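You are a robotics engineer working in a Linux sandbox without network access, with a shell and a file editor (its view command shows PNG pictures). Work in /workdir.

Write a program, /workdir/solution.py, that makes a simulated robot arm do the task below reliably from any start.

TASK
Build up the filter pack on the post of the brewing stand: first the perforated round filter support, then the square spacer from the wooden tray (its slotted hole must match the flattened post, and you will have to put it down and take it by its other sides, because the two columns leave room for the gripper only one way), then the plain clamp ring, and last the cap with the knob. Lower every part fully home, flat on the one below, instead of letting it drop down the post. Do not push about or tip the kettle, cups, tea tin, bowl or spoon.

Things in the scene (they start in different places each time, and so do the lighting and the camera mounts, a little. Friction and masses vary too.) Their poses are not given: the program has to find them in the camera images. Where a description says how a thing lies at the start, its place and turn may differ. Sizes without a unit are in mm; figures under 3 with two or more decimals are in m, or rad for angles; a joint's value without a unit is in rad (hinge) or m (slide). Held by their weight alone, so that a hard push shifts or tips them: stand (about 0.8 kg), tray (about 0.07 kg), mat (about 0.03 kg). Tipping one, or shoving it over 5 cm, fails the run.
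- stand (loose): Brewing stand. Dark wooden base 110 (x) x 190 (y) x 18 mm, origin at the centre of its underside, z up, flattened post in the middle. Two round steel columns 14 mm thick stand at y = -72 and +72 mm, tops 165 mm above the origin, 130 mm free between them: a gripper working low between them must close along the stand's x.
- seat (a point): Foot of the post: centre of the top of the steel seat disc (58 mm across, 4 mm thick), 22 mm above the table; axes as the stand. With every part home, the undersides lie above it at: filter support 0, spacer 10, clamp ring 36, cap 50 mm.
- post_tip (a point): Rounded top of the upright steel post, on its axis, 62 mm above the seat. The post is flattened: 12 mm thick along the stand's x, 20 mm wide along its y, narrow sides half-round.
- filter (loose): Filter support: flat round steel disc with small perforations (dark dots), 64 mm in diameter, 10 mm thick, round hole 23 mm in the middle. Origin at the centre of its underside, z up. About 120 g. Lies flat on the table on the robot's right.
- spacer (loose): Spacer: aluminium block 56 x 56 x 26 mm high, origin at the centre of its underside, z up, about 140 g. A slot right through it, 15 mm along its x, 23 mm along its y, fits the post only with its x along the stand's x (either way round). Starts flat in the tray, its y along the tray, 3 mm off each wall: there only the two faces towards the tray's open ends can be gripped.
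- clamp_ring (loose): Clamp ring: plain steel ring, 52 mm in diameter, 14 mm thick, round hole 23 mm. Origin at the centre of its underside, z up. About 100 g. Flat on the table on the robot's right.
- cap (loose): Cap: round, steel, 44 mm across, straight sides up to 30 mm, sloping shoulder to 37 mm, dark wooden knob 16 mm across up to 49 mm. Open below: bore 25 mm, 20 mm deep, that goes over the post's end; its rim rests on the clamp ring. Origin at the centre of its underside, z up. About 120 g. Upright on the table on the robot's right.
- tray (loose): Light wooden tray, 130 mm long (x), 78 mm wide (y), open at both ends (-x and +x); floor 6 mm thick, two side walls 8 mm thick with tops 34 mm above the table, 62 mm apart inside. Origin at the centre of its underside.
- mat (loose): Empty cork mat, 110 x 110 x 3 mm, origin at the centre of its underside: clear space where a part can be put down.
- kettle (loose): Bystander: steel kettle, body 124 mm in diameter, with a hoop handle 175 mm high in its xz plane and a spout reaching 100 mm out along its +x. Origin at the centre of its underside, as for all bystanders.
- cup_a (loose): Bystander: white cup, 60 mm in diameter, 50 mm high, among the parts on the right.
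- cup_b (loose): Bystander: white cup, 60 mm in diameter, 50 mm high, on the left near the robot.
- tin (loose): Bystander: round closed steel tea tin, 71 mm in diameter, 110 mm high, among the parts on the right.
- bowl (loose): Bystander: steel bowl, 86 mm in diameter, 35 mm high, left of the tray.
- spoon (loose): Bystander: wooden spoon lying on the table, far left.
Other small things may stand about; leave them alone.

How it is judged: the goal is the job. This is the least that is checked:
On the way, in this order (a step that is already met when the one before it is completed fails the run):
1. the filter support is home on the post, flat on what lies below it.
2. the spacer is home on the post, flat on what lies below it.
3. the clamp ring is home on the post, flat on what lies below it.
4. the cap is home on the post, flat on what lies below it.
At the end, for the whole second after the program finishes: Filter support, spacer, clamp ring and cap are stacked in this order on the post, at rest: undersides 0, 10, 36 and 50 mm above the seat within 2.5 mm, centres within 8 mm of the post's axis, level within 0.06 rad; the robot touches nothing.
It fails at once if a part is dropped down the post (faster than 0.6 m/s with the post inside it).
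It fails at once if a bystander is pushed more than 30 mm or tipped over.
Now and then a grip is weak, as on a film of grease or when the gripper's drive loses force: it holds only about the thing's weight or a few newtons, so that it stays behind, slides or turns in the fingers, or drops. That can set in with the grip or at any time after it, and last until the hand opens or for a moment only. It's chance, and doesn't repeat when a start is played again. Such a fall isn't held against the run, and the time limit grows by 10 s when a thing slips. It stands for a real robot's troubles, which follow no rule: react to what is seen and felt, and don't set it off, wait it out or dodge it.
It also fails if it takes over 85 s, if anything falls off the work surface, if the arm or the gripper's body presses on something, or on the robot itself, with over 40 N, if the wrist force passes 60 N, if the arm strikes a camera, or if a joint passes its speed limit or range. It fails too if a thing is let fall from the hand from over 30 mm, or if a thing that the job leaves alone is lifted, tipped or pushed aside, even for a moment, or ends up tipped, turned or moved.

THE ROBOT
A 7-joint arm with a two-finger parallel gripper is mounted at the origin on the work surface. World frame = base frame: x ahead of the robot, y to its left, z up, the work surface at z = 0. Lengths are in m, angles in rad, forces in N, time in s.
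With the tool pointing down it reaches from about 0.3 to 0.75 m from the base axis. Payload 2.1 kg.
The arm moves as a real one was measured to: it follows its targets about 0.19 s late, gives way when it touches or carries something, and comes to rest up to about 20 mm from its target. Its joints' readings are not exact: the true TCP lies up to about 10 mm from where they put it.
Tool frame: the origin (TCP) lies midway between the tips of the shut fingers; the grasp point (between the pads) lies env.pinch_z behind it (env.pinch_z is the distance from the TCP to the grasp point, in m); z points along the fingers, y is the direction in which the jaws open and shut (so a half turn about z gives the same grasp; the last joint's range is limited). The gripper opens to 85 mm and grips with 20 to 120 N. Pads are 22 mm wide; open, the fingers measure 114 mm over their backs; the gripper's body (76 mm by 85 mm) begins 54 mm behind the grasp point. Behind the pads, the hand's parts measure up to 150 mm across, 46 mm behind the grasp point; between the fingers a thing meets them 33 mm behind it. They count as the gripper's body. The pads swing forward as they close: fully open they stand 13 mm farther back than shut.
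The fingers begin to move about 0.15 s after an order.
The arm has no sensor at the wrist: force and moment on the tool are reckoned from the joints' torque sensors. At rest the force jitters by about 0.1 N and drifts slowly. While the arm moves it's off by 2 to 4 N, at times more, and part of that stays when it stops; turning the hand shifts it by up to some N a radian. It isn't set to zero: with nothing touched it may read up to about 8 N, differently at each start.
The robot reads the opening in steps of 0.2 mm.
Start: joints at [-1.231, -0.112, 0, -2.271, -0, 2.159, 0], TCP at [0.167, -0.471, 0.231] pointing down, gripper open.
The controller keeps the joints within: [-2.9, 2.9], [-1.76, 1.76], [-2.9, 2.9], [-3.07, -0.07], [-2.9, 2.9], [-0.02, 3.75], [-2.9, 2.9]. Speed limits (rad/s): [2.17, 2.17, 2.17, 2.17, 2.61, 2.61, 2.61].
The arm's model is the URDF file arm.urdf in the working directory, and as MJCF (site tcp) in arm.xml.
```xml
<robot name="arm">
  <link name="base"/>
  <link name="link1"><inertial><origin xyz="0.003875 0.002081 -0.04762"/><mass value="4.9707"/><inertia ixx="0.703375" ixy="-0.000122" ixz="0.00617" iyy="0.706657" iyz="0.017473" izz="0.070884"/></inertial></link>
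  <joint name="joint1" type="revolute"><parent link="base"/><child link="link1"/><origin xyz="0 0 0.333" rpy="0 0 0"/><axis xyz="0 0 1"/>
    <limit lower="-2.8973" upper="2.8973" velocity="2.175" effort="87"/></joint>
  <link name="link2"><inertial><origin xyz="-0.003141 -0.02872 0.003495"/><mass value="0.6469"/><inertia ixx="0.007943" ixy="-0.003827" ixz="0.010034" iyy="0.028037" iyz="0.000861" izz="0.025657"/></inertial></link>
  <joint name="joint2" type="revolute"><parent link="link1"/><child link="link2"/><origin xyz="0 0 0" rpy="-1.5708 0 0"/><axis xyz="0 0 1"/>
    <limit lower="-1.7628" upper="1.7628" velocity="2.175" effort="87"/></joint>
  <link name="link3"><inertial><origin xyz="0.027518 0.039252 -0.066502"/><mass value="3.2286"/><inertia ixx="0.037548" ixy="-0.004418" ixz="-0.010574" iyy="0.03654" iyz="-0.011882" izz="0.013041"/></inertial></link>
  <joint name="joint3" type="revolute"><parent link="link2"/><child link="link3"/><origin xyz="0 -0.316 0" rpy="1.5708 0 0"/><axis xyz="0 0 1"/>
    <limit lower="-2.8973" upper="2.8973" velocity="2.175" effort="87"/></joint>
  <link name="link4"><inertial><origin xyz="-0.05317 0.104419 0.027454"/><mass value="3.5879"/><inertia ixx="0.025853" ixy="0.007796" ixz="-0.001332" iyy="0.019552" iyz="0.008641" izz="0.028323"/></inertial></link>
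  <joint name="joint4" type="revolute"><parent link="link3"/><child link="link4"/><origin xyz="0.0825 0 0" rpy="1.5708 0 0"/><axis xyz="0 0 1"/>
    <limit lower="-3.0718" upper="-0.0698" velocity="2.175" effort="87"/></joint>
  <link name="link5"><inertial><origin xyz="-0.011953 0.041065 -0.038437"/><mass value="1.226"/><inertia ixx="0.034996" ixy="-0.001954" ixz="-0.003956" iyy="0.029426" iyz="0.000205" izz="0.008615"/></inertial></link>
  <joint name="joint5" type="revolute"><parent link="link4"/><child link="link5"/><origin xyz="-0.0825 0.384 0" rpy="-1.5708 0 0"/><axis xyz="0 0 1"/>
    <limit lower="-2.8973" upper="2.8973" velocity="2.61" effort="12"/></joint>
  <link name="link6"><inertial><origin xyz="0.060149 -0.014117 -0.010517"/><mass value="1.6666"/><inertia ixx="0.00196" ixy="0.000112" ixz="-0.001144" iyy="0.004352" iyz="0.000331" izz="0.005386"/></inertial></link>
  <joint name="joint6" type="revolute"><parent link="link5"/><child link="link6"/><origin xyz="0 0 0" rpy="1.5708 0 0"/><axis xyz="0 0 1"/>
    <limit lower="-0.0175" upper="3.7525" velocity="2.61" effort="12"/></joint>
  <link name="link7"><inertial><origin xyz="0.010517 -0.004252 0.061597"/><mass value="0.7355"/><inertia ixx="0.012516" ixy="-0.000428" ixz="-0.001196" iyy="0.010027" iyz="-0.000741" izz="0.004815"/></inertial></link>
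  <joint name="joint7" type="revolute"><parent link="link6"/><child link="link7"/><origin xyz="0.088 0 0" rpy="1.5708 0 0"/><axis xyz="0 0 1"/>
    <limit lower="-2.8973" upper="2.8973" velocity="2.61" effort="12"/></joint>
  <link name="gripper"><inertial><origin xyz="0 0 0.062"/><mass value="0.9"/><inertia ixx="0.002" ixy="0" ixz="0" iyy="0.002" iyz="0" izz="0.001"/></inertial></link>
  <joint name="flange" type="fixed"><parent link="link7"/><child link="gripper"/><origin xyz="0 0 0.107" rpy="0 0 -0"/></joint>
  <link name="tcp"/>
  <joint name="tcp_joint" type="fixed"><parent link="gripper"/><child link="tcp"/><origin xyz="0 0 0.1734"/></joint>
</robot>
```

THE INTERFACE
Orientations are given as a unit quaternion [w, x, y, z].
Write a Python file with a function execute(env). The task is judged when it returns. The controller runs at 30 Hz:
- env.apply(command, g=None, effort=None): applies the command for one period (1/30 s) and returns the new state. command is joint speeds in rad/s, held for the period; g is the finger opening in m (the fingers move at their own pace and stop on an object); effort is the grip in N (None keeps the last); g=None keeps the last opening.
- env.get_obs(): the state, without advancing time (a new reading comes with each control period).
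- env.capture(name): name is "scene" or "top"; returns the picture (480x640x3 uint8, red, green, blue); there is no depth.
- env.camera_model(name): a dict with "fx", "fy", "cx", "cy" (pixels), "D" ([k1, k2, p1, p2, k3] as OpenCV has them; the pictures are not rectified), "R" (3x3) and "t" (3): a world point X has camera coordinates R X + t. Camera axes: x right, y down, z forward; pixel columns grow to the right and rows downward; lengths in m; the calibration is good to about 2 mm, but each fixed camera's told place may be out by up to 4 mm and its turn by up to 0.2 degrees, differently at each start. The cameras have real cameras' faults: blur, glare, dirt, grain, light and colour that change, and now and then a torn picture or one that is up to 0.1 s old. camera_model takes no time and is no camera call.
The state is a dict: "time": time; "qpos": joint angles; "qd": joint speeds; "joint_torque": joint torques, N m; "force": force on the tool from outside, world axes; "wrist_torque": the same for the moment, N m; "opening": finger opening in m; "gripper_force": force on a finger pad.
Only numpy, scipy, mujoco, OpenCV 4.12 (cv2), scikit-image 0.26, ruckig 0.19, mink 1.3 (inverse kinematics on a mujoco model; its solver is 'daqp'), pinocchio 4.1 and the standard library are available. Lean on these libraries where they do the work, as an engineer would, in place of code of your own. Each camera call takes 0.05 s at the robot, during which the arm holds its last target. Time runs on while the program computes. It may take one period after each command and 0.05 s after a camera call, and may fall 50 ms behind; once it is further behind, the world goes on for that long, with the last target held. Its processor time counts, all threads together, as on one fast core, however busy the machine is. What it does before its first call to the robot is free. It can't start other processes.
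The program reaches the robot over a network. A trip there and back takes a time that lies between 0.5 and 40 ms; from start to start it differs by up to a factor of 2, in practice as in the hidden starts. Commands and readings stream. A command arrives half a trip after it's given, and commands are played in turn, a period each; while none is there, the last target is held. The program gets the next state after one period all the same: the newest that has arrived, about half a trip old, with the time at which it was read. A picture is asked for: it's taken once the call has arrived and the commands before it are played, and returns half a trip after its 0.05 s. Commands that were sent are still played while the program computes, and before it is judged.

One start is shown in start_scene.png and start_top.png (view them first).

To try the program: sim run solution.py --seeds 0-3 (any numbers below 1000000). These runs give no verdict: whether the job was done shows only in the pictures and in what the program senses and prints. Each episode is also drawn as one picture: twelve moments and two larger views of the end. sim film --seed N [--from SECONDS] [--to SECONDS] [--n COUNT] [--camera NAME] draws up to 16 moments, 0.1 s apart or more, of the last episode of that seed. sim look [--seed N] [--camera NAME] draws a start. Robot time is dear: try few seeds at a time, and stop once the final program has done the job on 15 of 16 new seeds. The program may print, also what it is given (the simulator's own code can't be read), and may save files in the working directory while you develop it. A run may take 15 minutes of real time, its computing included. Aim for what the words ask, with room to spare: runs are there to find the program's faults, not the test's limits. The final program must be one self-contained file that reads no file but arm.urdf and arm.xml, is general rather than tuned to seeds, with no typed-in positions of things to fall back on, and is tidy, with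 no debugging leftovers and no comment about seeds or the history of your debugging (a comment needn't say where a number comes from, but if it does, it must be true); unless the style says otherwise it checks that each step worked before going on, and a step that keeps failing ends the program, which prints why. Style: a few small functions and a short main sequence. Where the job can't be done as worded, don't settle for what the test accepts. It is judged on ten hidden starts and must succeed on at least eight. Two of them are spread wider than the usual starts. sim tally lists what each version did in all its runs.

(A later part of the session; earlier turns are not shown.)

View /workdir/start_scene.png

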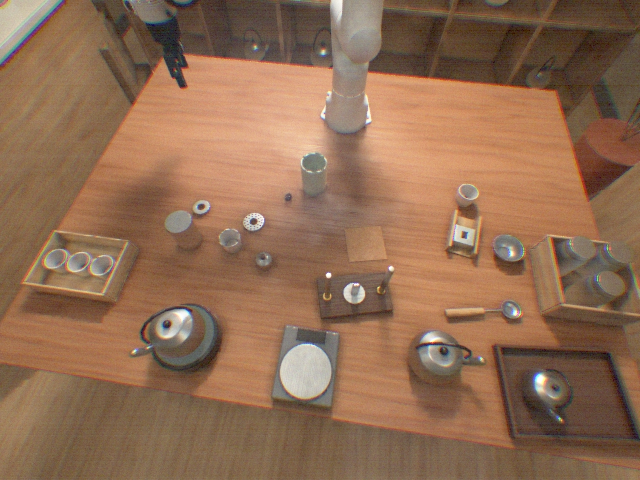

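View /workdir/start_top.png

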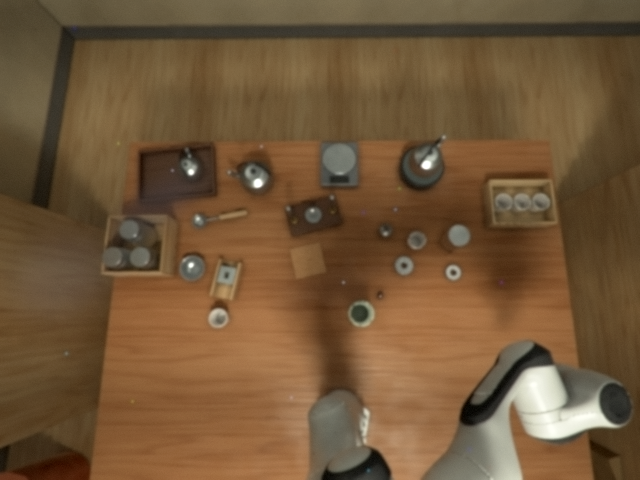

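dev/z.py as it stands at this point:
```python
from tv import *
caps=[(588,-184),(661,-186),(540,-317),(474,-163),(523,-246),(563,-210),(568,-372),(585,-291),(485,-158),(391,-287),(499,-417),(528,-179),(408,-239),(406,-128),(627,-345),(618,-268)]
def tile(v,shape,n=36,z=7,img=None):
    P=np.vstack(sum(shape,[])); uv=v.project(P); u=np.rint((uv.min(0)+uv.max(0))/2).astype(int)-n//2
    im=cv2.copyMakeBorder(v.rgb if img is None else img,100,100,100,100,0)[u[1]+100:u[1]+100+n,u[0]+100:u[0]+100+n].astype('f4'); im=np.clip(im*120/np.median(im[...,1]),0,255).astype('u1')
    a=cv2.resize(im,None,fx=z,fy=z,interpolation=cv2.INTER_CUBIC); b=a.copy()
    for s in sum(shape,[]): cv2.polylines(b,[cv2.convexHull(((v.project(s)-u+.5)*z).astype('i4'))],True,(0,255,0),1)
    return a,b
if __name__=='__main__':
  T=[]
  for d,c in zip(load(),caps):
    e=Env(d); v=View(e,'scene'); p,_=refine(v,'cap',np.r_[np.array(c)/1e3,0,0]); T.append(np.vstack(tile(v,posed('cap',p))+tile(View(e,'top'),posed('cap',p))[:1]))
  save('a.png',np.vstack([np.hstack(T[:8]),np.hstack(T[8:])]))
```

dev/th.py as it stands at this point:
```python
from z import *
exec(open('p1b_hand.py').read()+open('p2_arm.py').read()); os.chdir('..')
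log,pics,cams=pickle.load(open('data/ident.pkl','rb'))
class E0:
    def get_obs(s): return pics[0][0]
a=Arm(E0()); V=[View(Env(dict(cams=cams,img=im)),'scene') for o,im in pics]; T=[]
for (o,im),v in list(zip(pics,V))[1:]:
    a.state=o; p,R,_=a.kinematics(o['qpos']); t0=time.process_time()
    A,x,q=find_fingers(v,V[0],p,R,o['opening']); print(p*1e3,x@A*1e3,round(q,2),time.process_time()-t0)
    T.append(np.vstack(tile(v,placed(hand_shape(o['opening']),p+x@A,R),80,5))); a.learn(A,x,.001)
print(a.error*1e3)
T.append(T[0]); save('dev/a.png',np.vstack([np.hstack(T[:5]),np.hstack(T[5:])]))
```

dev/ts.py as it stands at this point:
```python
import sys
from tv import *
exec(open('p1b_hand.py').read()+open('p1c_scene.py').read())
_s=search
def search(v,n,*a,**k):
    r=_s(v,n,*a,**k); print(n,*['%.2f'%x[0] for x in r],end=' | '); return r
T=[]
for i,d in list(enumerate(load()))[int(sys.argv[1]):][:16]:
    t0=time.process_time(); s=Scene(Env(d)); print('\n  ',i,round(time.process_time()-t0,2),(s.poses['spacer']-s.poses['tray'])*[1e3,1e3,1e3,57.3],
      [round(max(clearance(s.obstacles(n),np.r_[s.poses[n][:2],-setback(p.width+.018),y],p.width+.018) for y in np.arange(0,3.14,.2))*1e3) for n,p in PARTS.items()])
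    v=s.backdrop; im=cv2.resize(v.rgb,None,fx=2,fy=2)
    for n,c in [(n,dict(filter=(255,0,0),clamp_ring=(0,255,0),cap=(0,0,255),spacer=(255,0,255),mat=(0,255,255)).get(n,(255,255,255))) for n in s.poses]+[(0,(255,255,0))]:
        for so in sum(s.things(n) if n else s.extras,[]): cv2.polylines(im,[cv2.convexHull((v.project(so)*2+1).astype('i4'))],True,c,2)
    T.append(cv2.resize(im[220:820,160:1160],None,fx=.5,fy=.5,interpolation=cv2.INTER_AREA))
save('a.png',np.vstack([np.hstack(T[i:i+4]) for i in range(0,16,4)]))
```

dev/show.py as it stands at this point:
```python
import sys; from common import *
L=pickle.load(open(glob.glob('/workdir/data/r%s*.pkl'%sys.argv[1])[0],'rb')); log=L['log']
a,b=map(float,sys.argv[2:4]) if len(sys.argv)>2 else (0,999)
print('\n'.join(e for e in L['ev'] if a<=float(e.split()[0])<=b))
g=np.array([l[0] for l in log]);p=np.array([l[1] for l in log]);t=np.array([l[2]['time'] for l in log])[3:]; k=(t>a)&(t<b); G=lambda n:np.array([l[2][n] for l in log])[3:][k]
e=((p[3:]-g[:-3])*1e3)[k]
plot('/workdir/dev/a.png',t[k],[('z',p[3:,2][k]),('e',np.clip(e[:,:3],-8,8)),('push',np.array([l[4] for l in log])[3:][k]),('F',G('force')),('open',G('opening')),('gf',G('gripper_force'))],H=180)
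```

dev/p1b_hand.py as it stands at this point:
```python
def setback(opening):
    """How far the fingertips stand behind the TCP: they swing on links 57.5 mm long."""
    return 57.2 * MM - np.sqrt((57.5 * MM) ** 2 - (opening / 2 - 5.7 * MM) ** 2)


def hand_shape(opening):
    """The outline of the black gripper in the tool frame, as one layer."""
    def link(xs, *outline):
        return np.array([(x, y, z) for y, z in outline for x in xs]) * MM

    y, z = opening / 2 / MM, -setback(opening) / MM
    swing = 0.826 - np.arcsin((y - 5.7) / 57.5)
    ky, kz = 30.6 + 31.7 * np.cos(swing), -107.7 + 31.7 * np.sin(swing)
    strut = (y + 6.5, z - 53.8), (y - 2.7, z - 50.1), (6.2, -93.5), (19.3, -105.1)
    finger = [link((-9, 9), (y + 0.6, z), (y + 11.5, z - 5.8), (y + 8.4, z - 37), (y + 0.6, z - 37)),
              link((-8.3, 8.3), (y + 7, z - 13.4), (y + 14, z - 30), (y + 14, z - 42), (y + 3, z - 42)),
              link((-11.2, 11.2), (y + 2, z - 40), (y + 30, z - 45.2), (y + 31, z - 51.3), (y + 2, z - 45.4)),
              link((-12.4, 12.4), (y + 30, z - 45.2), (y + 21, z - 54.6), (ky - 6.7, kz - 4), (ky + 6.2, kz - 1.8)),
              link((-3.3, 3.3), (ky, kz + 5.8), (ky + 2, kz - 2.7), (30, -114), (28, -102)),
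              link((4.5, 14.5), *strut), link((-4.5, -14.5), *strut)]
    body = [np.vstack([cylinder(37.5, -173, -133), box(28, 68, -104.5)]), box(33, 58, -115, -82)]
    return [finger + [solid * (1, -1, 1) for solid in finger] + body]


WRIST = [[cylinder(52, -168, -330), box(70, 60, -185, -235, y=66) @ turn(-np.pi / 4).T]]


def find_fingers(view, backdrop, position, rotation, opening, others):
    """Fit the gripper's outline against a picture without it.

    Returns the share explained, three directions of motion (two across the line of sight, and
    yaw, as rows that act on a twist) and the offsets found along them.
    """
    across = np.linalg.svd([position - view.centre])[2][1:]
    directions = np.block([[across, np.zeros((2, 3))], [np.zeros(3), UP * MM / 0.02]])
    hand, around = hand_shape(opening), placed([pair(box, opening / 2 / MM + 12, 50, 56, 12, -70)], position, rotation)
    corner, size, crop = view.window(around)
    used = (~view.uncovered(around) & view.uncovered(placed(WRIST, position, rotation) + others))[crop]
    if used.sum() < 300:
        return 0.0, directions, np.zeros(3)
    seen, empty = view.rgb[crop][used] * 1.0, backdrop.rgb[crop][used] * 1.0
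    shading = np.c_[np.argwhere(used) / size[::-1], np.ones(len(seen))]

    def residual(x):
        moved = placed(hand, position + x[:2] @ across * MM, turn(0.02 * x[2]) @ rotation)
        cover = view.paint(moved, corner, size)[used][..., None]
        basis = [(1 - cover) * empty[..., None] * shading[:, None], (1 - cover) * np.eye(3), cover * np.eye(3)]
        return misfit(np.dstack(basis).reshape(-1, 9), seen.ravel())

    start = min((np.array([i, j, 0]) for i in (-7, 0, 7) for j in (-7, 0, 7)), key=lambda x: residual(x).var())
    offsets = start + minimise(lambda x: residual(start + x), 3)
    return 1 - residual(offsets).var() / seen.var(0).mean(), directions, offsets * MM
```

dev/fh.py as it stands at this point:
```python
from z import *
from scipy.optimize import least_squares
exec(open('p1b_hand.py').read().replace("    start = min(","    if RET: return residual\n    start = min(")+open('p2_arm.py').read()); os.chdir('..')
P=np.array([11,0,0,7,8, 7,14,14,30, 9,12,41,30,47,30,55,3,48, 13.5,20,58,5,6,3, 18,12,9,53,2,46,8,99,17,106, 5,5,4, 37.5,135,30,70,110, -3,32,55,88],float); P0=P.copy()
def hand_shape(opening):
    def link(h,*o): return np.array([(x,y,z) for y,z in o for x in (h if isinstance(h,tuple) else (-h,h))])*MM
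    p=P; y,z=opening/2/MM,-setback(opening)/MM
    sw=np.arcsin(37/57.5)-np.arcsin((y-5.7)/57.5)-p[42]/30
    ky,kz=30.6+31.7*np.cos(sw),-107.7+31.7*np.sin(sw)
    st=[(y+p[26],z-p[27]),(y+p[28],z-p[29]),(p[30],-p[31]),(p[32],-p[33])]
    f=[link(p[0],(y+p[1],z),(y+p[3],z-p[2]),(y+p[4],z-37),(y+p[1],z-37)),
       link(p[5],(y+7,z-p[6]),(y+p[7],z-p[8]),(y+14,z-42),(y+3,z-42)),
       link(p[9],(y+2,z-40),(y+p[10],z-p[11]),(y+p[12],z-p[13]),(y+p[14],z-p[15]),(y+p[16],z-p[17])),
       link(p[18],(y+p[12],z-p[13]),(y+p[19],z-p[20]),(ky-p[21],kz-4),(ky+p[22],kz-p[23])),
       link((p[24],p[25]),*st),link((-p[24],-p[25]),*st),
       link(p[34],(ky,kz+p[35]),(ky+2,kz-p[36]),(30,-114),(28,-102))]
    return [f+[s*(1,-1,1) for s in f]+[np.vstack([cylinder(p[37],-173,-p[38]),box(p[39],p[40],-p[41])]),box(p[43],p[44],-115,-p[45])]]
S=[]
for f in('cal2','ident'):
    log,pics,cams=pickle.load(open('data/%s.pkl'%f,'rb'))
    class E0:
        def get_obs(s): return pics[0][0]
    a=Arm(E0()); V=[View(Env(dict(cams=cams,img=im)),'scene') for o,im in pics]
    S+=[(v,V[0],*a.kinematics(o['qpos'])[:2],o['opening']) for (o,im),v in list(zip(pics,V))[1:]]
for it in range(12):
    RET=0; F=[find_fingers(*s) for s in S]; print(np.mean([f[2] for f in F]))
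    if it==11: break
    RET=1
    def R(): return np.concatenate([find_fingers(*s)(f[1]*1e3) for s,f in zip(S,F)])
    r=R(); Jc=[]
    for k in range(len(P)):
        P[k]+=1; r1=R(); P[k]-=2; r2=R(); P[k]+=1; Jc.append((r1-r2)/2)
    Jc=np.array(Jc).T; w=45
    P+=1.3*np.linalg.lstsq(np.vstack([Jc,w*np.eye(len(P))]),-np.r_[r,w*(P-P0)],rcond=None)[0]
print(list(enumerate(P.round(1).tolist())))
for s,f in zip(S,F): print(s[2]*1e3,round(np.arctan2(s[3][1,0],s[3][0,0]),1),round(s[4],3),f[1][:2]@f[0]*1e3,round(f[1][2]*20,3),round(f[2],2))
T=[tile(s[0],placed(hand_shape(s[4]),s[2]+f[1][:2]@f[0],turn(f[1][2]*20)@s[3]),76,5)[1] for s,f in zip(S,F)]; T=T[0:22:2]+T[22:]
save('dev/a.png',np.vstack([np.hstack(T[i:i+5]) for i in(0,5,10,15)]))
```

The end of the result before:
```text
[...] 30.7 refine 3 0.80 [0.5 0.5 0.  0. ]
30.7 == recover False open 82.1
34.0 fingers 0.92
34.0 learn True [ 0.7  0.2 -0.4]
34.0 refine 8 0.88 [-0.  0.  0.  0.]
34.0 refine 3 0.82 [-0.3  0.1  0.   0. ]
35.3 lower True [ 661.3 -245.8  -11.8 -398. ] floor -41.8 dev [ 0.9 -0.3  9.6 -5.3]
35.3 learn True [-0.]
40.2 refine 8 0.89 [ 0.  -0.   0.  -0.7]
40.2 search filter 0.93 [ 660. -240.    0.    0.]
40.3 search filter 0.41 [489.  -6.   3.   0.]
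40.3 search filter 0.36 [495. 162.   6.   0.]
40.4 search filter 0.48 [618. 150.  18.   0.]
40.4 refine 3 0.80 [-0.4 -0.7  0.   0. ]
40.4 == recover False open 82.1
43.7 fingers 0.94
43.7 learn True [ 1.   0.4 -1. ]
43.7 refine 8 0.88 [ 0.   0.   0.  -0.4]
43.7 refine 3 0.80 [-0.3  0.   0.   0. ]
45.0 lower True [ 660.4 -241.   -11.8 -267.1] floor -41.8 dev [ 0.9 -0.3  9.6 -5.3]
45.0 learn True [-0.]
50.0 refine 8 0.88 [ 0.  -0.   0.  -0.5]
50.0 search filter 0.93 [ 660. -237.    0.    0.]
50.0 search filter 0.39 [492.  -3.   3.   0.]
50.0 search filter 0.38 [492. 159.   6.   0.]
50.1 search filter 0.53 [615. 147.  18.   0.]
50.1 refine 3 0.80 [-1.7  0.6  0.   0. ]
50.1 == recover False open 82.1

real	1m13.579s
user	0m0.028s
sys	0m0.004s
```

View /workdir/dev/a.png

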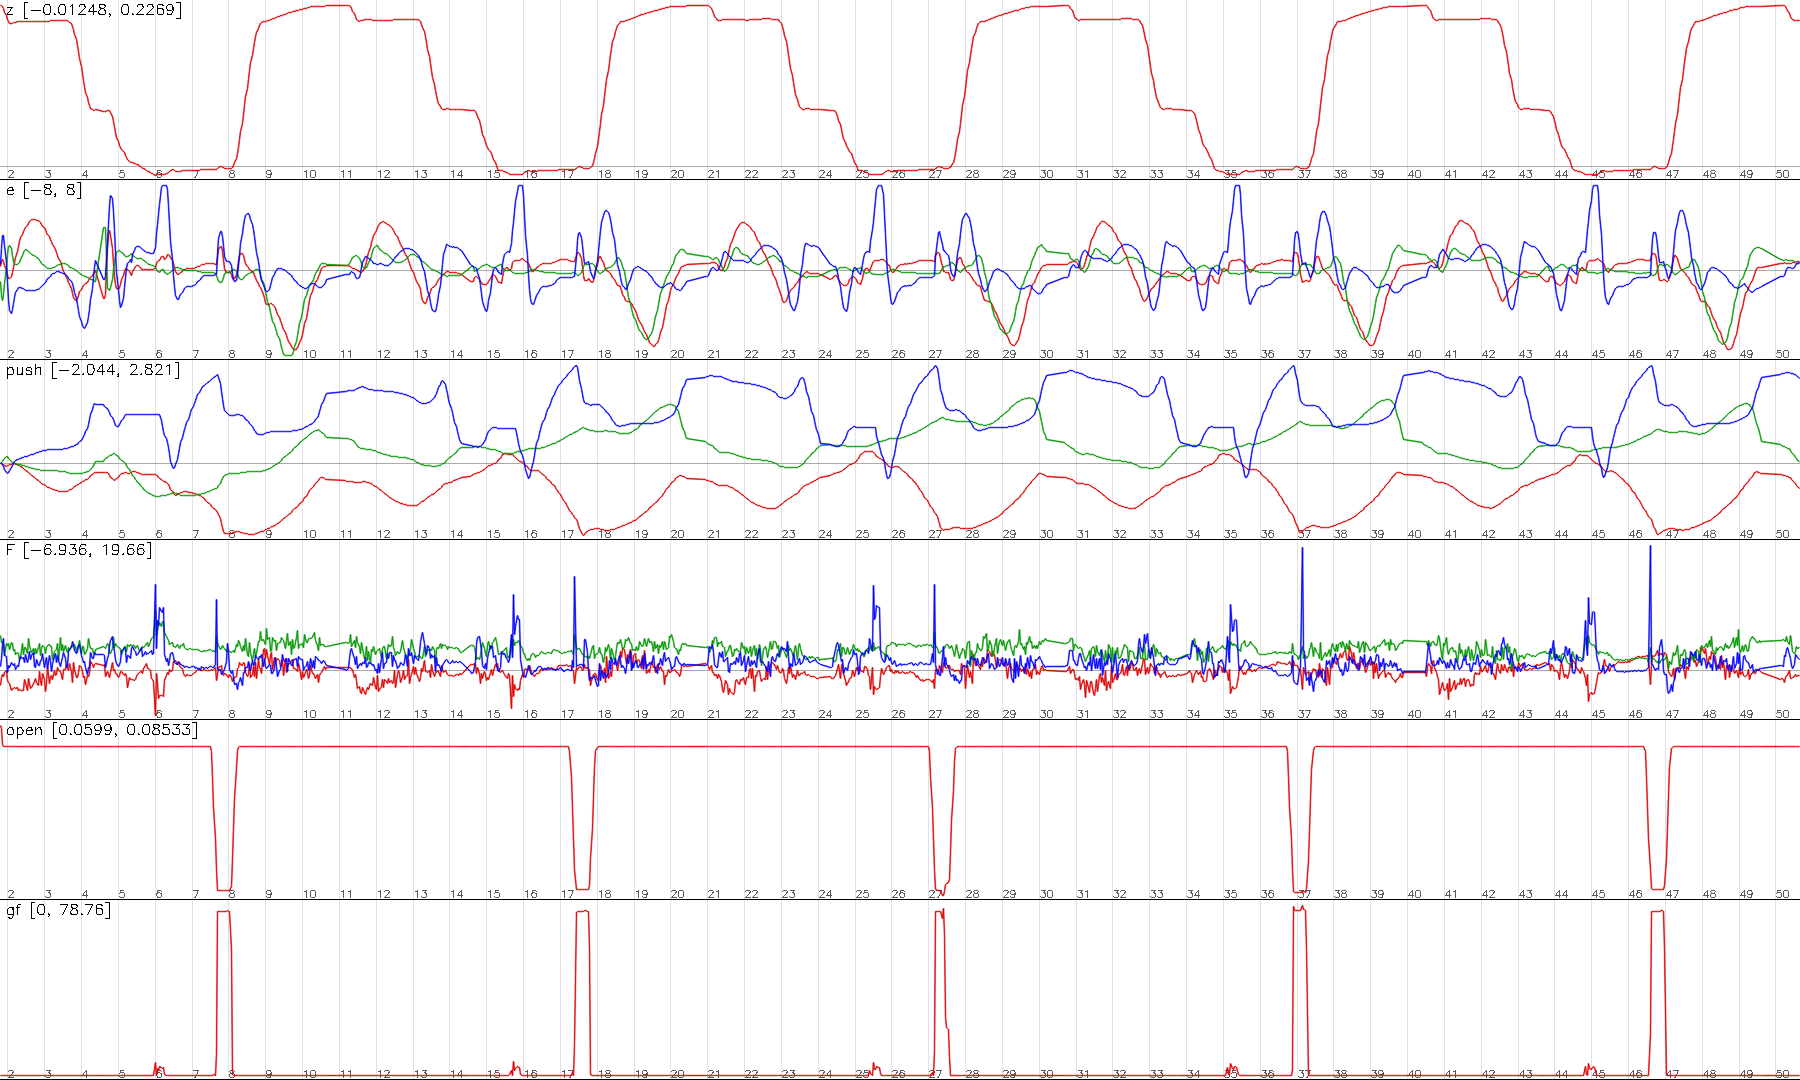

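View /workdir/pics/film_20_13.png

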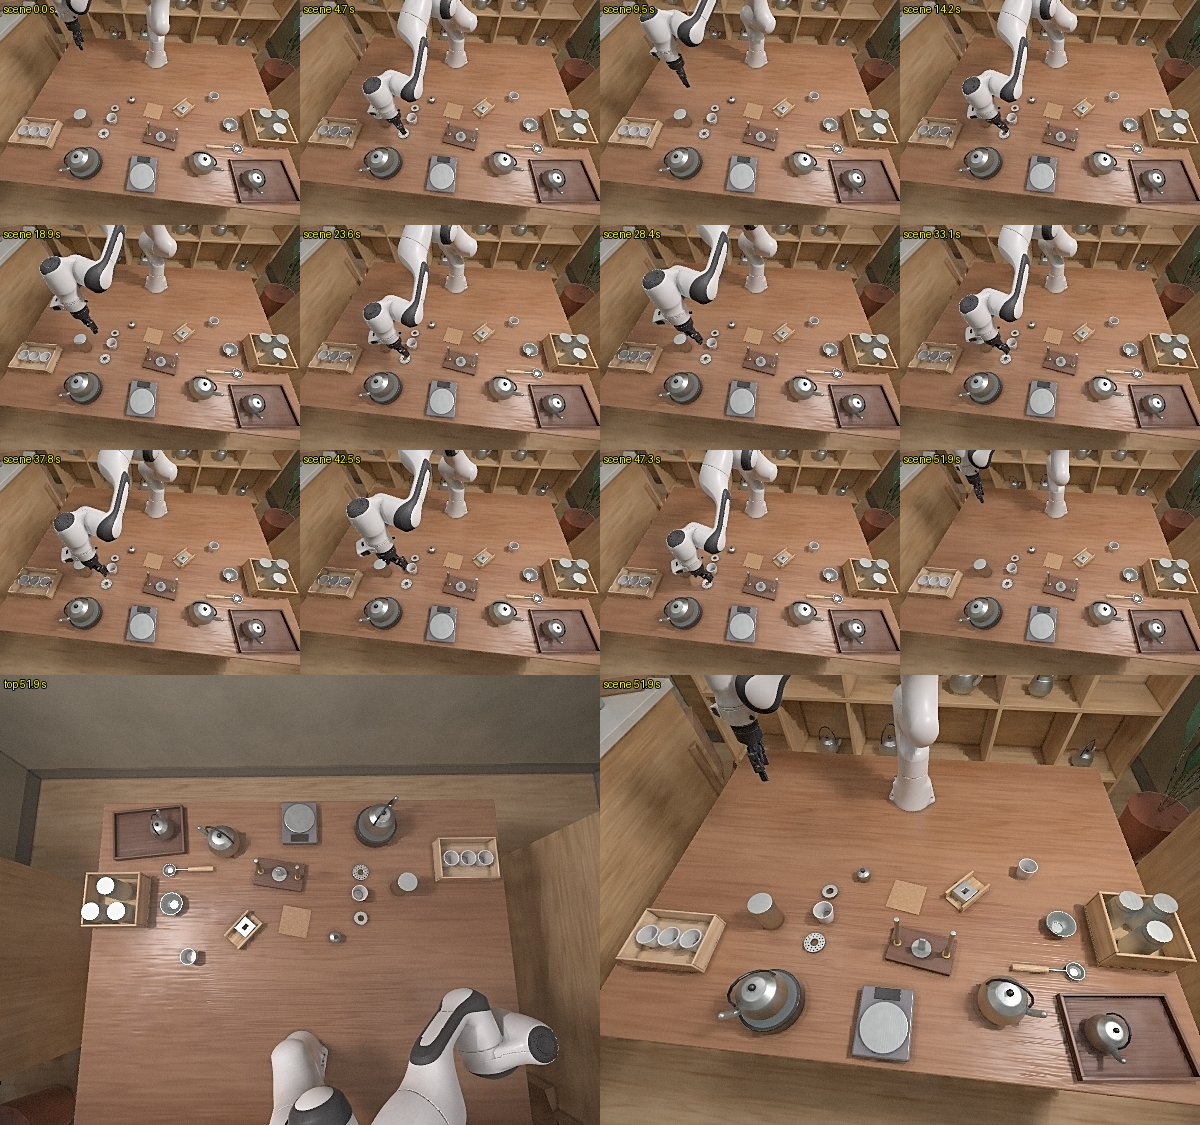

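```bash
cd /workdir/dev; cat > z2.py <<'E'
from z import *
exec(open('p1b_hand.py').read()+open('p1c_scene.py').read()+open('p2_arm.py').read()); os.chdir('..')
def loadrun(k): return pickle.load(open(glob.glob('data/r%s*.pkl'%k)[0],'rb'))
FR=dict(FRINGE)
def mkview(L,i):
    o,n,rgb,err=L['views'][i]; FRINGE[n]=0; v=View(Env(dict(cams=L['cams'],img={n:[rgb]})),n); FRINGE.update(FR); return v
class E0:
    def get_obs(s): return dict(qpos=np.array([0,0,0,-2,0,2,0.]))
a=Arm(E0())
if __name__=='__main__':
  L=loadrun('1005209')
  for g,p,s,_,_ in L['log']:
    if 35.1<s['time']<35.9 or 36.6<s['time']<37.7: print('%.2f'%s['time'],g*1e3,p*1e3,'%.1f %.1f'%(s['opening']*1e3,s['gripper_force']),s['force'],s['wrist_torque']*10)
  T=[]
  for i,(o,n,rgb,err) in enumerate(L['views']):
    if i%3==2:
      a.error=L['views'][i+1][3]; p,R,_=a.kinematics(o['qpos']); print(a.error*1e3); T.append(np.vstack(tile(mkview(L,i),placed(hand_shape(o['opening']),p,R)+posed(SHAPES['filter'],L['poses']['filter']),100,4)))
  save('dev/a.png',np.hstack(T))
E
python z2.py; cd ..; sim film --seed 13 --from 36.6 --to 37.5 --n 4
```

View /workdir/dev/a.png

```text
35.13 [ 660.5 -245.5  -17.4 -392.7] [ 660.6 -245.6  -11.7 -398.1] 82.1 0.3 [-1.6  4.7  2.4] [ 2.4  4.8 -5.3]
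35.17 [ 660.5 -245.5  -18.4 -392.7] [ 661.1 -245.8  -11.6 -398.1] 82.1 0.0 [0.2 3.3 1.3] [-0.7  0.7 -4.7]
35.20 [ 660.5 -245.5  -19.4 -392.7] [ 661.3 -245.8  -11.8 -398. ] 82.1 5.5 [-3.6  4.5 10.3] [ 0.6 13.1 -5.6]
35.23 [ 660.5 -245.5  -20.4 -392.7] [ 661.3 -245.8  -11.8 -398. ] 82.1 3.0 [-2.4  4.   6.1] [-0.4  8.8 -5.2]
35.27 [ 660.5 -245.5  -21.4 -392.7] [ 661.3 -245.8  -11.8 -398. ] 82.1 2.5 [-2.8  4.2  6.2] [ 1.3  8.8 -5.5]
35.30 [ 660.4 -245.5  -21.1 -392.7] [ 661.3 -245.8  -11.8 -398. ] 82.1 3.7 [-2.8  3.9  7.8] [-0.5 10.  -5.2]
35.33 [ 660.4 -245.5  -19.8 -392.7] [ 661.3 -245.8  -11.9 -398. ] 82.1 3.8 [-2.9  4.1  8. ] [ 0.3  9.3 -5.2]
35.37 [ 660.4 -245.5  -17.6 -392.7] [ 661.3 -245.8  -11.8 -398. ] 82.1 3.5 [-2.7  3.8  7.8] [-0.   9.9 -5.2]
35.40 [ 660.4 -245.5  -14.6 -392.7] [ 661.4 -245.9  -11.6 -398. ] 82.1 0.4 [-0.8  3.2  1.3] [ 0.5  3.4 -4.4]
35.43 [ 660.4 -245.5  -11.4 -392.7] [ 661.5 -245.9  -11.2 -398. ] 82.1 0.0 [0.6 3.3 0. ] [-0.1  0.9 -4.5]
35.47 [ 660.4 -245.5   -8.4 -392.7] [ 661.4 -245.8  -10.5 -398. ] 82.1 0.0 [0.6 3.1 0.4] [ 0.2  1.6 -4.5]
35.50 [ 660.4 -245.5   -6.1 -392.7] [ 661.3 -245.8   -9.3 -398. ] 82.1 0.0 [0.1 4.1 0.6] [ 0.   1.1 -5.7]
35.53 [ 660.5 -245.5   -4.9 -392.7] [ 661.2 -245.8   -8.1 -398. ] 82.1 0.0 [-0.7  4.4  0.9] [ 0.2  1.  -5.7]
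35.57 [ 660.5 -245.5   -4.6 -392.7] [ 661.1 -245.7   -7.  -398. ] 82.1 0.0 [-0.3  4.7  1.6] [ 0.2  1.2 -6.2]
35.60 [ 660.5 -245.5   -4.6 -392.7] [ 661.  -245.7   -6.4 -398. ] 82.1 0.0 [-0.6  3.9  1.7] [-0.   0.6 -4.9]
35.63 [ 660.5 -245.5   -4.6 -392.7] [ 660.8 -245.6   -6.6 -398. ] 82.1 0.0 [-0.1  3.8  1.5] [ 0.  1. -5.]
35.67 [ 660.5 -245.5   -4.6 -392.7] [ 660.5 -245.5   -7.2 -398. ] 82.1 0.0 [0.4 3.9 1. ] [ 0.4  2.  -5.7]
35.70 [ 660.5 -245.5   -4.6 -392.7] [ 660.3 -245.4   -7.7 -398. ] 82.1 0.0 [0.1 4.2 0.3] [ 0.4  2.1 -5.9]
35.73 [ 660.5 -245.5   -4.6 -392.7] [ 660.2 -245.4   -7.8 -398. ] 82.1 0.0 [0.3 4.6 0.5] [ 0.5  2.4 -6.4]
35.77 [ 660.5 -245.5   -4.6 -392.7] [ 660.3 -245.4   -7.6 -398. ] 82.1 0.0 [-0.1  4.3  1. ] [ 0.8  2.6 -5.9]
35.80 [ 660.5 -245.5   -4.6 -392.7] [ 660.5 -245.5   -7.3 -398. ] 82.1 0.0 [-0.1  4.1  1.1] [ 0.7  2.2 -5.8]
35.83 [ 660.5 -245.5   -4.6 -392.7] [ 660.6 -245.5   -7.  -398. ] 82.1 0.0 [0.1 3.8 1. ] [ 0.3  1.8 -5.1]
35.87 [ 660.5 -245.5   -4.6 -392.7] [ 660.7 -245.6   -6.7 -398. ] 82.1 0.0 [-0.1  3.4  1. ] [ 0.2  1.4 -4.5]
36.63 [ 660.5 -245.5   -4.6 -392.7] [ 661.4 -245.8   -5.2 -398. ] 82.1 0.0 [ 1.1  2.7 -0.8] [-0.7 -0.9 -4.5]
36.67 [ 660.5 -245.5   -4.6 -392.7] [ 661.4 -245.8   -5.2 -398. ] 82.1 0.0 [ 1.1  2.8 -0.7] [-0.7 -0.8 -4.4]
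36.70 [ 660.5 -245.5   -4.6 -392.7] [ 661.4 -245.8   -5.2 -398. ] 82.1 0.0 [ 1.   2.7 -0.8] [-0.8 -0.8 -4.4]
36.73 [ 660.5 -245.5   -4.6 -392.7] [ 661.4 -245.8   -5.2 -398. ] 81.4 0.0 [ 0.9  2.6 -0.9] [-0.9 -1.1 -4.2]
36.77 [ 660.5 -245.5   -4.6 -392.7] [ 661.3 -245.8   -5.2 -398. ] 77.5 0.0 [ 1.1  2.7 -0.7] [-0.8 -0.7 -4.4]
36.80 [ 660.5 -245.5   -4.6 -392.7] [ 661.3 -245.8   -5.2 -398. ] 73.0 0.0 [ 1.4  3.  -0.7] [-0.7 -0.6 -5.1]
36.83 [ 660.5 -245.5   -4.6 -392.7] [ 661.3 -245.8   -5.2 -398. ] 68.3 0.0 [ 0.9  2.7 -0.3] [-0.5 -0.3 -4.8]
36.87 [ 660.5 -245.5   -4.6 -392.7] [ 661.3 -245.8   -5.1 -398. ] 63.6 2.7 [0.3 4.2 2.3] [ 3.9 -0.7 -4.4]
36.90 [ 660.5 -245.5   -4.6 -392.7] [ 661.8 -245.9   -3.5 -397.8] 60.4 78.0 [ 1.6  3.1 -1.4] [-0.3 -4.1 -4.1]
36.93 [ 660.5 -245.5   -4.6 -392.7] [ 662.1 -246.    -1.8 -397.8] 60.2 76.2 [ 0.8  2.5 -1.9] [-2.2 -2.6 -3.9]
36.97 [ 660.5 -245.5   -4.6 -392.7] [ 662.1 -246.    -1.  -397.8] 60.2 76.2 [ 0.8  2.6 -2. ] [-1.8 -2.4 -4. ]
37.00 [ 660.5 -245.5   -4.6 -392.7] [ 662.  -245.9   -0.9 -397.8] 60.2 76.2 [ 0.8  2.2 -2.1] [-1.5 -3.  -3.5]
37.03 [ 660.5 -245.5   -4.6 -392.7] [ 661.6 -245.7   -1.3 -397.8] 60.2 76.2 [ 0.3  1.8 -1.1] [-0.9 -0.8 -2.6]
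37.07 [ 660.5 -245.5   -4.6 -392.7] [ 660.8 -245.5   -2.1 -397.8] 60.2 76.2 [-0.1  2.4  0.1] [-0.1  1.4 -3.6]
37.10 [ 660.5 -245.5   -4.6 -392.7] [ 660.  -245.2   -3.1 -397.8] 60.2 76.3 [0.1 2.5 0.5] [ 0.5  2.6 -3.5]
37.13 [ 660.5 -245.5   -4.4 -392.7] [ 659.3 -244.9   -4.  -397.8] 60.4 78.8 [-3.   3.7 19.3] [ 5.8  8.8 -3. ]
37.17 [ 660.5 -245.5   -3.5 -392.7] [ 659.3 -244.9   -4.  -397.8] 60.4 76.5 [0.5 2.  3.3] [ 0.4  1.4 -2.5]
37.20 [ 660.5 -245.5   -1.5 -392.7] [ 659.4 -244.9   -3.9 -397.8] 60.4 76.5 [-0.1  2.2  2.8] [ 0.5  2.3 -2.6]
37.23 [ 660.5 -245.5    1.6 -392.7] [ 659.5 -245.    -3.7 -397.8] 60.2 76.4 [-0.5  2.4  0.3] [ 0.8  3.2 -2.9]
37.27 [ 660.5 -245.5    6.  -392.7] [ 659.5 -245.    -3.1 -397.8] 60.8 58.6 [-0.5  1.9 -1.6] [ 0.1  1.2 -2.3]
37.30 [ 660.5 -245.5   11.6 -392.7] [ 659.4 -244.9   -1.7 -397.8] 65.1 0.0 [-0.1  2.4 -1. ] [ 0.1  1.9 -3.3]
37.33 [ 660.5 -245.5   18.4 -392.7] [ 659.4 -244.9    1.1 -397.8] 69.6 0.0 [-1.5  3.3 -2.3] [-0.5  0.2 -3.7]
37.37 [ 660.5 -245.5   26.5 -392.7] [ 659.6 -245.     5.3 -397.7] 74.3 0.0 [-1.3  3.6 -0.3] [ 0.6  3.3 -4.4]
37.40 [ 660.5 -245.5   35.6 -392.7] [ 659.9 -245.1   11.1 -397.7] 78.6 0.0 [-0.6  4.4 -1.3] [ 0.1  2.  -5.8]
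37.43 [ 660.5 -245.5   45.6 -392.7] [ 660.4 -245.3   18.5 -397.7] 81.6 0.0 [ 0.3  2.2 -3.2] [-1.2 -1.3 -3.5]
37.47 [ 660.5 -245.5   56.5 -392.7] [ 661.  -245.5   27.3 -397.7] 81.9 0.0 [ 0.   3.6 -1.6] [-0.3  0.5 -5.2]
37.50 [ 660.5 -245.5   68.  -392.7] [ 661.4 -245.7   37.4 -397.7] 82.1 0.0 [ 0.2  3.4 -1.6] [-0.6 -0.2 -5.1]
37.53 [ 660.5 -245.5   80.  -392.7] [ 661.7 -245.8   48.4 -397.7] 82.1 0.0 [-0.7  2.8 -1.1] [-0.6 -0.3 -3.2]
37.57 [ 660.5 -245.5   92.3 -392.7] [ 661.7 -245.8   60.2 -397.7] 82.1 0.0 [-1.1  2.6  0.1] [-0.3  0.7 -2.6]
37.60 [ 660.5 -245.5  104.7 -392.7] [ 661.5 -245.8   72.4 -397.6] 82.1 0.0 [ 1.1  1.9 -0.7] [-0.8 -0.7 -3.2]
37.63 [ 660.5 -245.5  117.  -392.7] [ 661.2 -245.6   85.  -397.6] 82.1 0.0 [-0.1  4.5  0.1] [-0.3  0.7 -6. ]
37.67 [ 660.5 -245.5  129.1 -392.7] [ 660.9 -245.5   97.6 -397.5] 82.1 0.0 [-1.1  1.6  0. ] [-0.6  0.  -1.5]
[ 1.7  0.8  1.8 -1.9  1.9 -3.6 14.3 -1.5  2.   0.1]
[ 1.7  0.8  1.8 -2.   2.3 -3.8 21.3 -1.8  2.3  0.1]
[ 1.7  0.8  1.8 -2.   2.3 -3.9 21.7 -1.8  2.2  0.1]
[ 1.7  0.8  1.8 -2.   2.4 -3.9 23.8 -2.1  2.5  0. ]
[ 1.7  0.8  1.9 -2.   2.6 -3.8 27.5 -2.4  2.8  0. ]
picture: /workdir/pics/part_0_13.png
```

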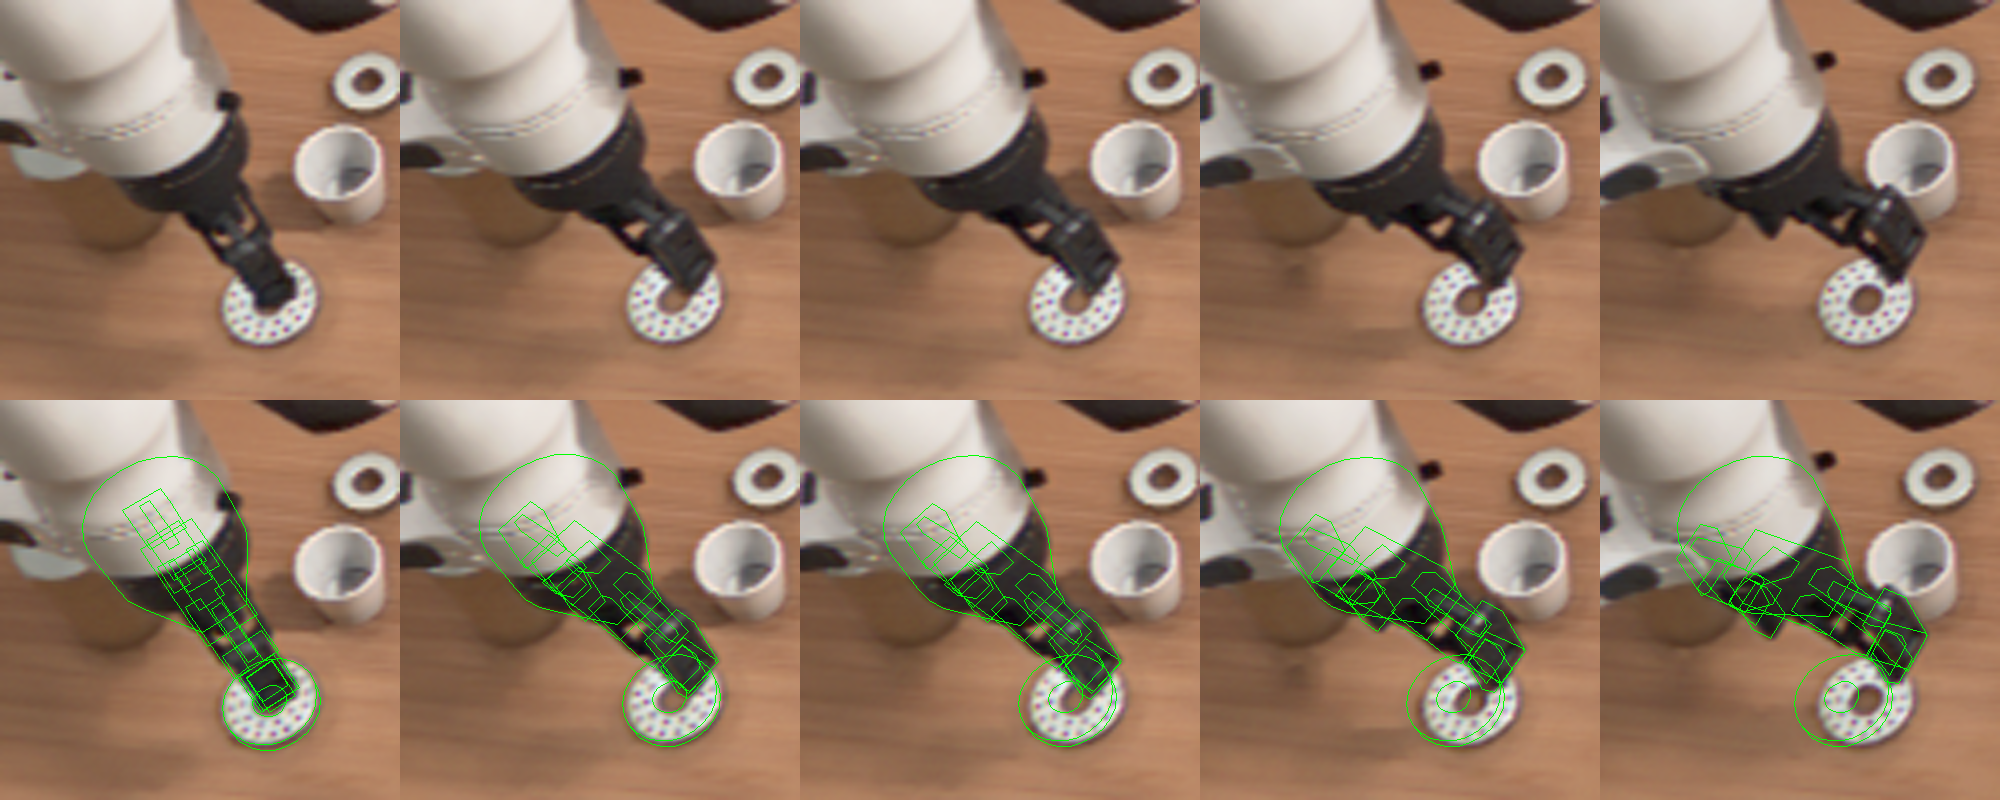

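```bash
cd /workdir/dev; cat > fj.py <<'E'
from z2 import *
src=open('dev/p1b_hand.py').read().replace("    start = min(","    return residual\n    start = min(").replace("position + x[:2] @ across * MM, turn(0.02 * x[2]) @ rotation","*x").replace('def find_fingers','def resfun'); exec(src)
from scipy.spatial.transform import Rotation as Rot
for f in('cal2','ident'):
    log,pics,cams=pickle.load(open('data/%s.pkl'%f,'rb'))
    V=[View(Env(dict(cams=cams,img=im)),'scene') for o,im in pics]; S=[(o,v,V[0]) for (o,_),v in list(zip(pics,V))[1:]]; touch=[]
    if f=='cal2':
        L=loadrun('1005209'); S+=[(L['views'][i][0],mkview(L,i),mkview(L,i-2)) for i in range(2,15,3)]
        for t,z in((15.35,0),(33.6,.003),(48.55,0),(53.6,0)): touch.append((min(log,key=lambda l:abs(l[2]['time']-t))[2],z))
    a.error=np.array([0,0,0,0,0,0,.04,-.003,.004,.004]); sc=np.array([2,2,2,2,4,4,20,1,1,1])*1e-3; pr=np.array([.03]*7+[.004,.004,.003])
    for it in range(8):
        Fs=[resfun(v,b,*a.kinematics(o['qpos'])[:2],o['opening'],[]) for o,v,b in S]
        def R(e):
            a.error=e; return np.concatenate([F(a.kinematics(o['qpos'])[:2])/100 for F,(o,_,_) in zip(Fs,S)]+[e/pr,[(a.kinematics(o['qpos'])[0][2]+setback(o['opening'])-z)/.0005 for o,z in touch]])
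        e=a.error; J=np.array([(R(e+d)-R(e-d))/2 for d in np.diag(sc)]).T; r=R(e); a.error=e+1.4*sc*np.linalg.lstsq(J,-r,rcond=None)[0]
        if it in(0,7): print((r**2).sum(),a.error*1e3)
    print(' sd',np.sqrt(np.diag(np.linalg.inv(J.T@J)))*sc*1e3)
    e=a.error
    for F,(o,v,b) in zip(Fs,S):
        a.error=e*0; p0,R0,_=a.kinematics(o['qpos']); a.error=e; p,R_,_=a.kinematics(o['qpos'])
        x=minimise(lambda x:F((p+x[:3]*MM,Rot.from_rotvec(x[3:]*.015).as_matrix()@R_)),6)
        print(p0*1e3,(p-p0)*1e3,Rot.from_matrix(R_@R0.T).as_rotvec()*1e3,find_fingers(v,b,p,R_,o['opening'],[])[2]*1e3,x*[1,1,1,15,15,15])
E
python fj.py
```

```text
3939.9481888553823 [-5.   8.1  9.6  2.7 12.7 -0.2 31.5 -4.6  1.7  1.9]
2274.527559751572 [-25.7   7.2  29.9   2.4  28.   -2.1  18.7  -4.3   0.8   2.3]
 sd [1.5 1.2 1.5 1.  2.  2.  2.6 0.3 0.2 0.5]
[ 419.9 -349.5   68.9] [-1.1  6.5 -0.8] [ 23.7 -10.3 -38.5] [ 0.1  0.2 -0.3] [-2.5 -0.6 -0.7  1.7 22.7 -5.8]
[ 420.  -349.5   69. ] [-1.1  6.5 -0.8] [ 23.7 -10.3 -38.5] [0.1 0.  0.3] [  6.2   4.1  12.5 -44.1  55.2  14.5]
[ 420.2 -349.7   69.6] [-1.1  6.5 -0.8] [ 23.7 -10.3 -38.4] [-0.1  0.1  0.7] [-2.7 -1.7 -3.7  7.2  1.  10.5]
[ 420.3 -349.7   69.8] [-1.1  6.5 -0.8] [ 23.7 -10.3 -38.4] [ 0.1 -0.1  0.1] [-2.  -1.  -2.5  3.1  6.2  2.5]
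[ 420.3 -349.8   69.9] [-1.1  6.5 -0.8] [ 23.7 -10.3 -38.4] [-0.  -0.5 -0.1] [ -5.7  -3.8  -9.3  13.4 -12.1  -3.2]
[ 420.1 -350.    69.9] [-1.1  6.5 -0.8] [ 23.7 -10.4 -38.4] [ 0.2  0.6 -1. ] [ -1.8   0.6   0.3  16.5  14.8 -19.1]
[ 420.1 -350.1   70. ] [-1.1  6.5 -0.8] [ 23.7 -10.4 -38.4] [-0.1  0.1  0.4] [-5.8 -3.6 -5.4 -5.3 19.2 10.7]
[ 420.1 -350.1   70. ] [-1.1  6.5 -0.8] [ 23.7 -10.4 -38.4] [-0.3  0.  -0.3] [  0.3  -0.6   3.2 -31.9  41.4 -18.8]
[ 420.1 -350.1   70. ] [-1.1  6.5 -0.8] [ 23.7 -10.4 -38.4] [-0.5  0.1  0.7] [-0.6 -1.3 -0.8 -2.9 -2.1 11.6]
[469.2  20.3  69.9] [-5.7  5.4 -0.4] [ 17.2   7.9 -38.8] [-0.1  0.3  1.1] [  2.2   0.2   2.1   1.3 -18.7  28.2]
[469.4  20.3  69.9] [-5.7  5.4 -0.4] [ 17.2   7.9 -38.8] [ 0.3 -0.1 -0. ] [ -6.7  -0.1 -10.6   3.   -2.9  -5.8]
[469.6  20.3  70. ] [-5.7  5.4 -0.4] [ 17.2   7.9 -38.8] [ 0.6  0.4 -0.7] [  8.7   1.1  12.7   7.9 -12.9  -6.1]
[469.7  20.3  70. ] [-5.7  5.4 -0.4] [ 17.2   7.9 -38.8] [ 0.3  0.3 -0.9] [ -4.5  -0.4  -7.  -10.4  -7.5 -16.4]
[469.8  20.3  70.1] [-5.7  5.4 -0.4] [ 17.2   7.9 -38.8] [-0.2  0.1 -0.4] [-5.8  0.3 -5.2  9.2 26.7  2.1]
[469.9  20.3  70.1] [-5.7  5.4 -0.4] [ 17.2   7.9 -38.8] [ 0.3 -0.1 -0.5] [  6.   -0.6  11.8 -21.4  35.4   2.8]
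[470.   20.3  70.1] [-5.7  5.4 -0.4] [ 17.2   7.9 -38.8] [-0.3  0.2  0.5] [ 0.4 -0.5  0.9 -4.2  0.8 11.7]
[470.   20.3  70.1] [-5.7  5.4 -0.4] [ 17.2   7.9 -38.8] [0.2 0.5 0. ] [ -4.5   0.4  -5.7   6.8 -24.2  -3.4]
[470.   20.1  70.1] [-5.7  5.4 -0.4] [ 17.2   7.9 -38.8] [-0.1  0.1 -0.1] [ -7.   -0.9 -10.   -7.5   3.    3.9]
[470.7  21.   69.6] [-5.7  5.5 -0.4] [ 17.3   7.9 -38.8] [ 0.1  0.  -0.5] [ -2.7  -0.5  -4.8  -7.8  -9.5 -10.3]
[469.9  18.8  69.3] [-5.7  5.5 -0.4] [ 17.3   7.8 -38.8] [ 0.2 -0.  -0.5] [  1.3   0.4   0.8   4.1 -10.5 -13.7]
[470.2  19.4  70.8] [-5.7  5.4 -0.4] [ 17.3   7.9 -38.7] [ 0.2  0.1 -0.5] [  5.2   0.4   6.8   0.8 -12.7 -14.5]
[469.9  20.9  70.2] [-5.7  5.4 -0.4] [ 17.2   7.9 -38.8] [ 0.   0.1 -0.5] [  3.2   0.3   4.1   1.8  -8.9 -13.9]
[ 658.6 -259.    79.6] [-2.6  8.5 -1.6] [ 41.1  -8.4 -38.2] [-0.5  0.   1.2] [ 1.3  1.5  4.2 -0.6 -0.2  8.6]
[ 661.3 -260.1   80.7] [-2.7  8.5 -1.6] [ 41.3  -8.5 -38.2] [-0.3 -0.6  0.5] [ 0.9  0.8  1.5  9.3  4.6 12. ]
[ 661.7 -255.9   80.7] [-2.7  8.5 -1.6] [ 41.3  -8.2 -38.2] [-0.6 -0.5  0.8] [ 2.3  2.   5.  15.   4.  14.6]
[ 662.6 -251.4   80.7] [-2.8  8.5 -1.6] [ 41.2  -7.9 -38.1] [-0.3 -0.3  0.4] [ 6.   5.8 13.4 19.6  0.2  0.4]
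[ 661.9 -246.9   80.8] [-2.8  8.5 -1.6] [ 41.   -7.6 -38.1] [ 0.1  0.3 -0.4] [  2.9   3.1   6.8   8.5  -3.4 -14. ]
1088.2197651601882 [ 3.7  0.   1.3  1.  14.7 -7.3 31.6 -4.2  0.4  4.9]
774.6241125509434 [-20.3  -1.1  25.9  -3.   21.5  -1.8  22.6  -3.9  -0.6   5.7]
 sd [4.6 2.  4.5 2.  2.5 3.  4.  0.8 0.4 0.8]
[ 445.9 -297.   218. ] [-1.5  6.1  4.9] [ 17.   -6.6 -29.3] [ 0.4 -0.1 -0.6] [  0.8   2.1   1.   20.1  -0.3 -11. ]
[ 401.8 -296.8   70. ] [-2.1  5.   5.1] [ 15.1  -6.3 -35.5] [ 0.2 -0.2 -0.7] [-0.4  1.2  0.1 17.6  5.3 -8.6]
[ 400.8 -298.1   70. ] [-2.1  5.   5.1] [ 15.1  -6.4 -35.5] [-0.   0.4  0.3] [ 0.   0.8  1.1  7.3  8.9 10.3]
[455.4 -90.3  81.3] [-4.8  4.4  5.1] [ 13.5   1.3 -35.2] [ 0.8  0.5 -0.3] [ 5.1  1.9  9.2 -5.5 -7.  -3.1]
[498.4  98.8  79.1] [-6.8  4.4  5.1] [ 15.4   7.  -35.2] [ 0.3 -0.7 -1.1] [-15.    1.2 -27.2  -9.5 -32.3 -21.5]
[498.7 102.3  81.3] [-6.9  4.7  5.1] [ 15.4   7.1 -35. ] [-0.2 -0.2  0.2] [ 1.9  0.1  8.5 22.6 55.3 -7.8]
[598.3 297.9  99.4] [-8.7  5.6  5.2] [ 24.8  16.8 -34.4] [0.3 0.8 0.2] [ -1.7   0.6  -2.5 -14.   -3.    2. ]
[649.5 -43.9 227.7] [-4.9  7.6  5. ] [ 27.9   2.1 -28.1] [-0.3  0.   0.1] [ -6.7  -1.2 -12.6  25.7   6.5   1.3]
[650.5 -44.2 110. ] [-5.   7.4  5.1] [ 28.4   2.1 -33.8] [-0.   0.3 -0. ] [-1.4 -0.8 -1.3 -6.9 13.1 -1.9]
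```

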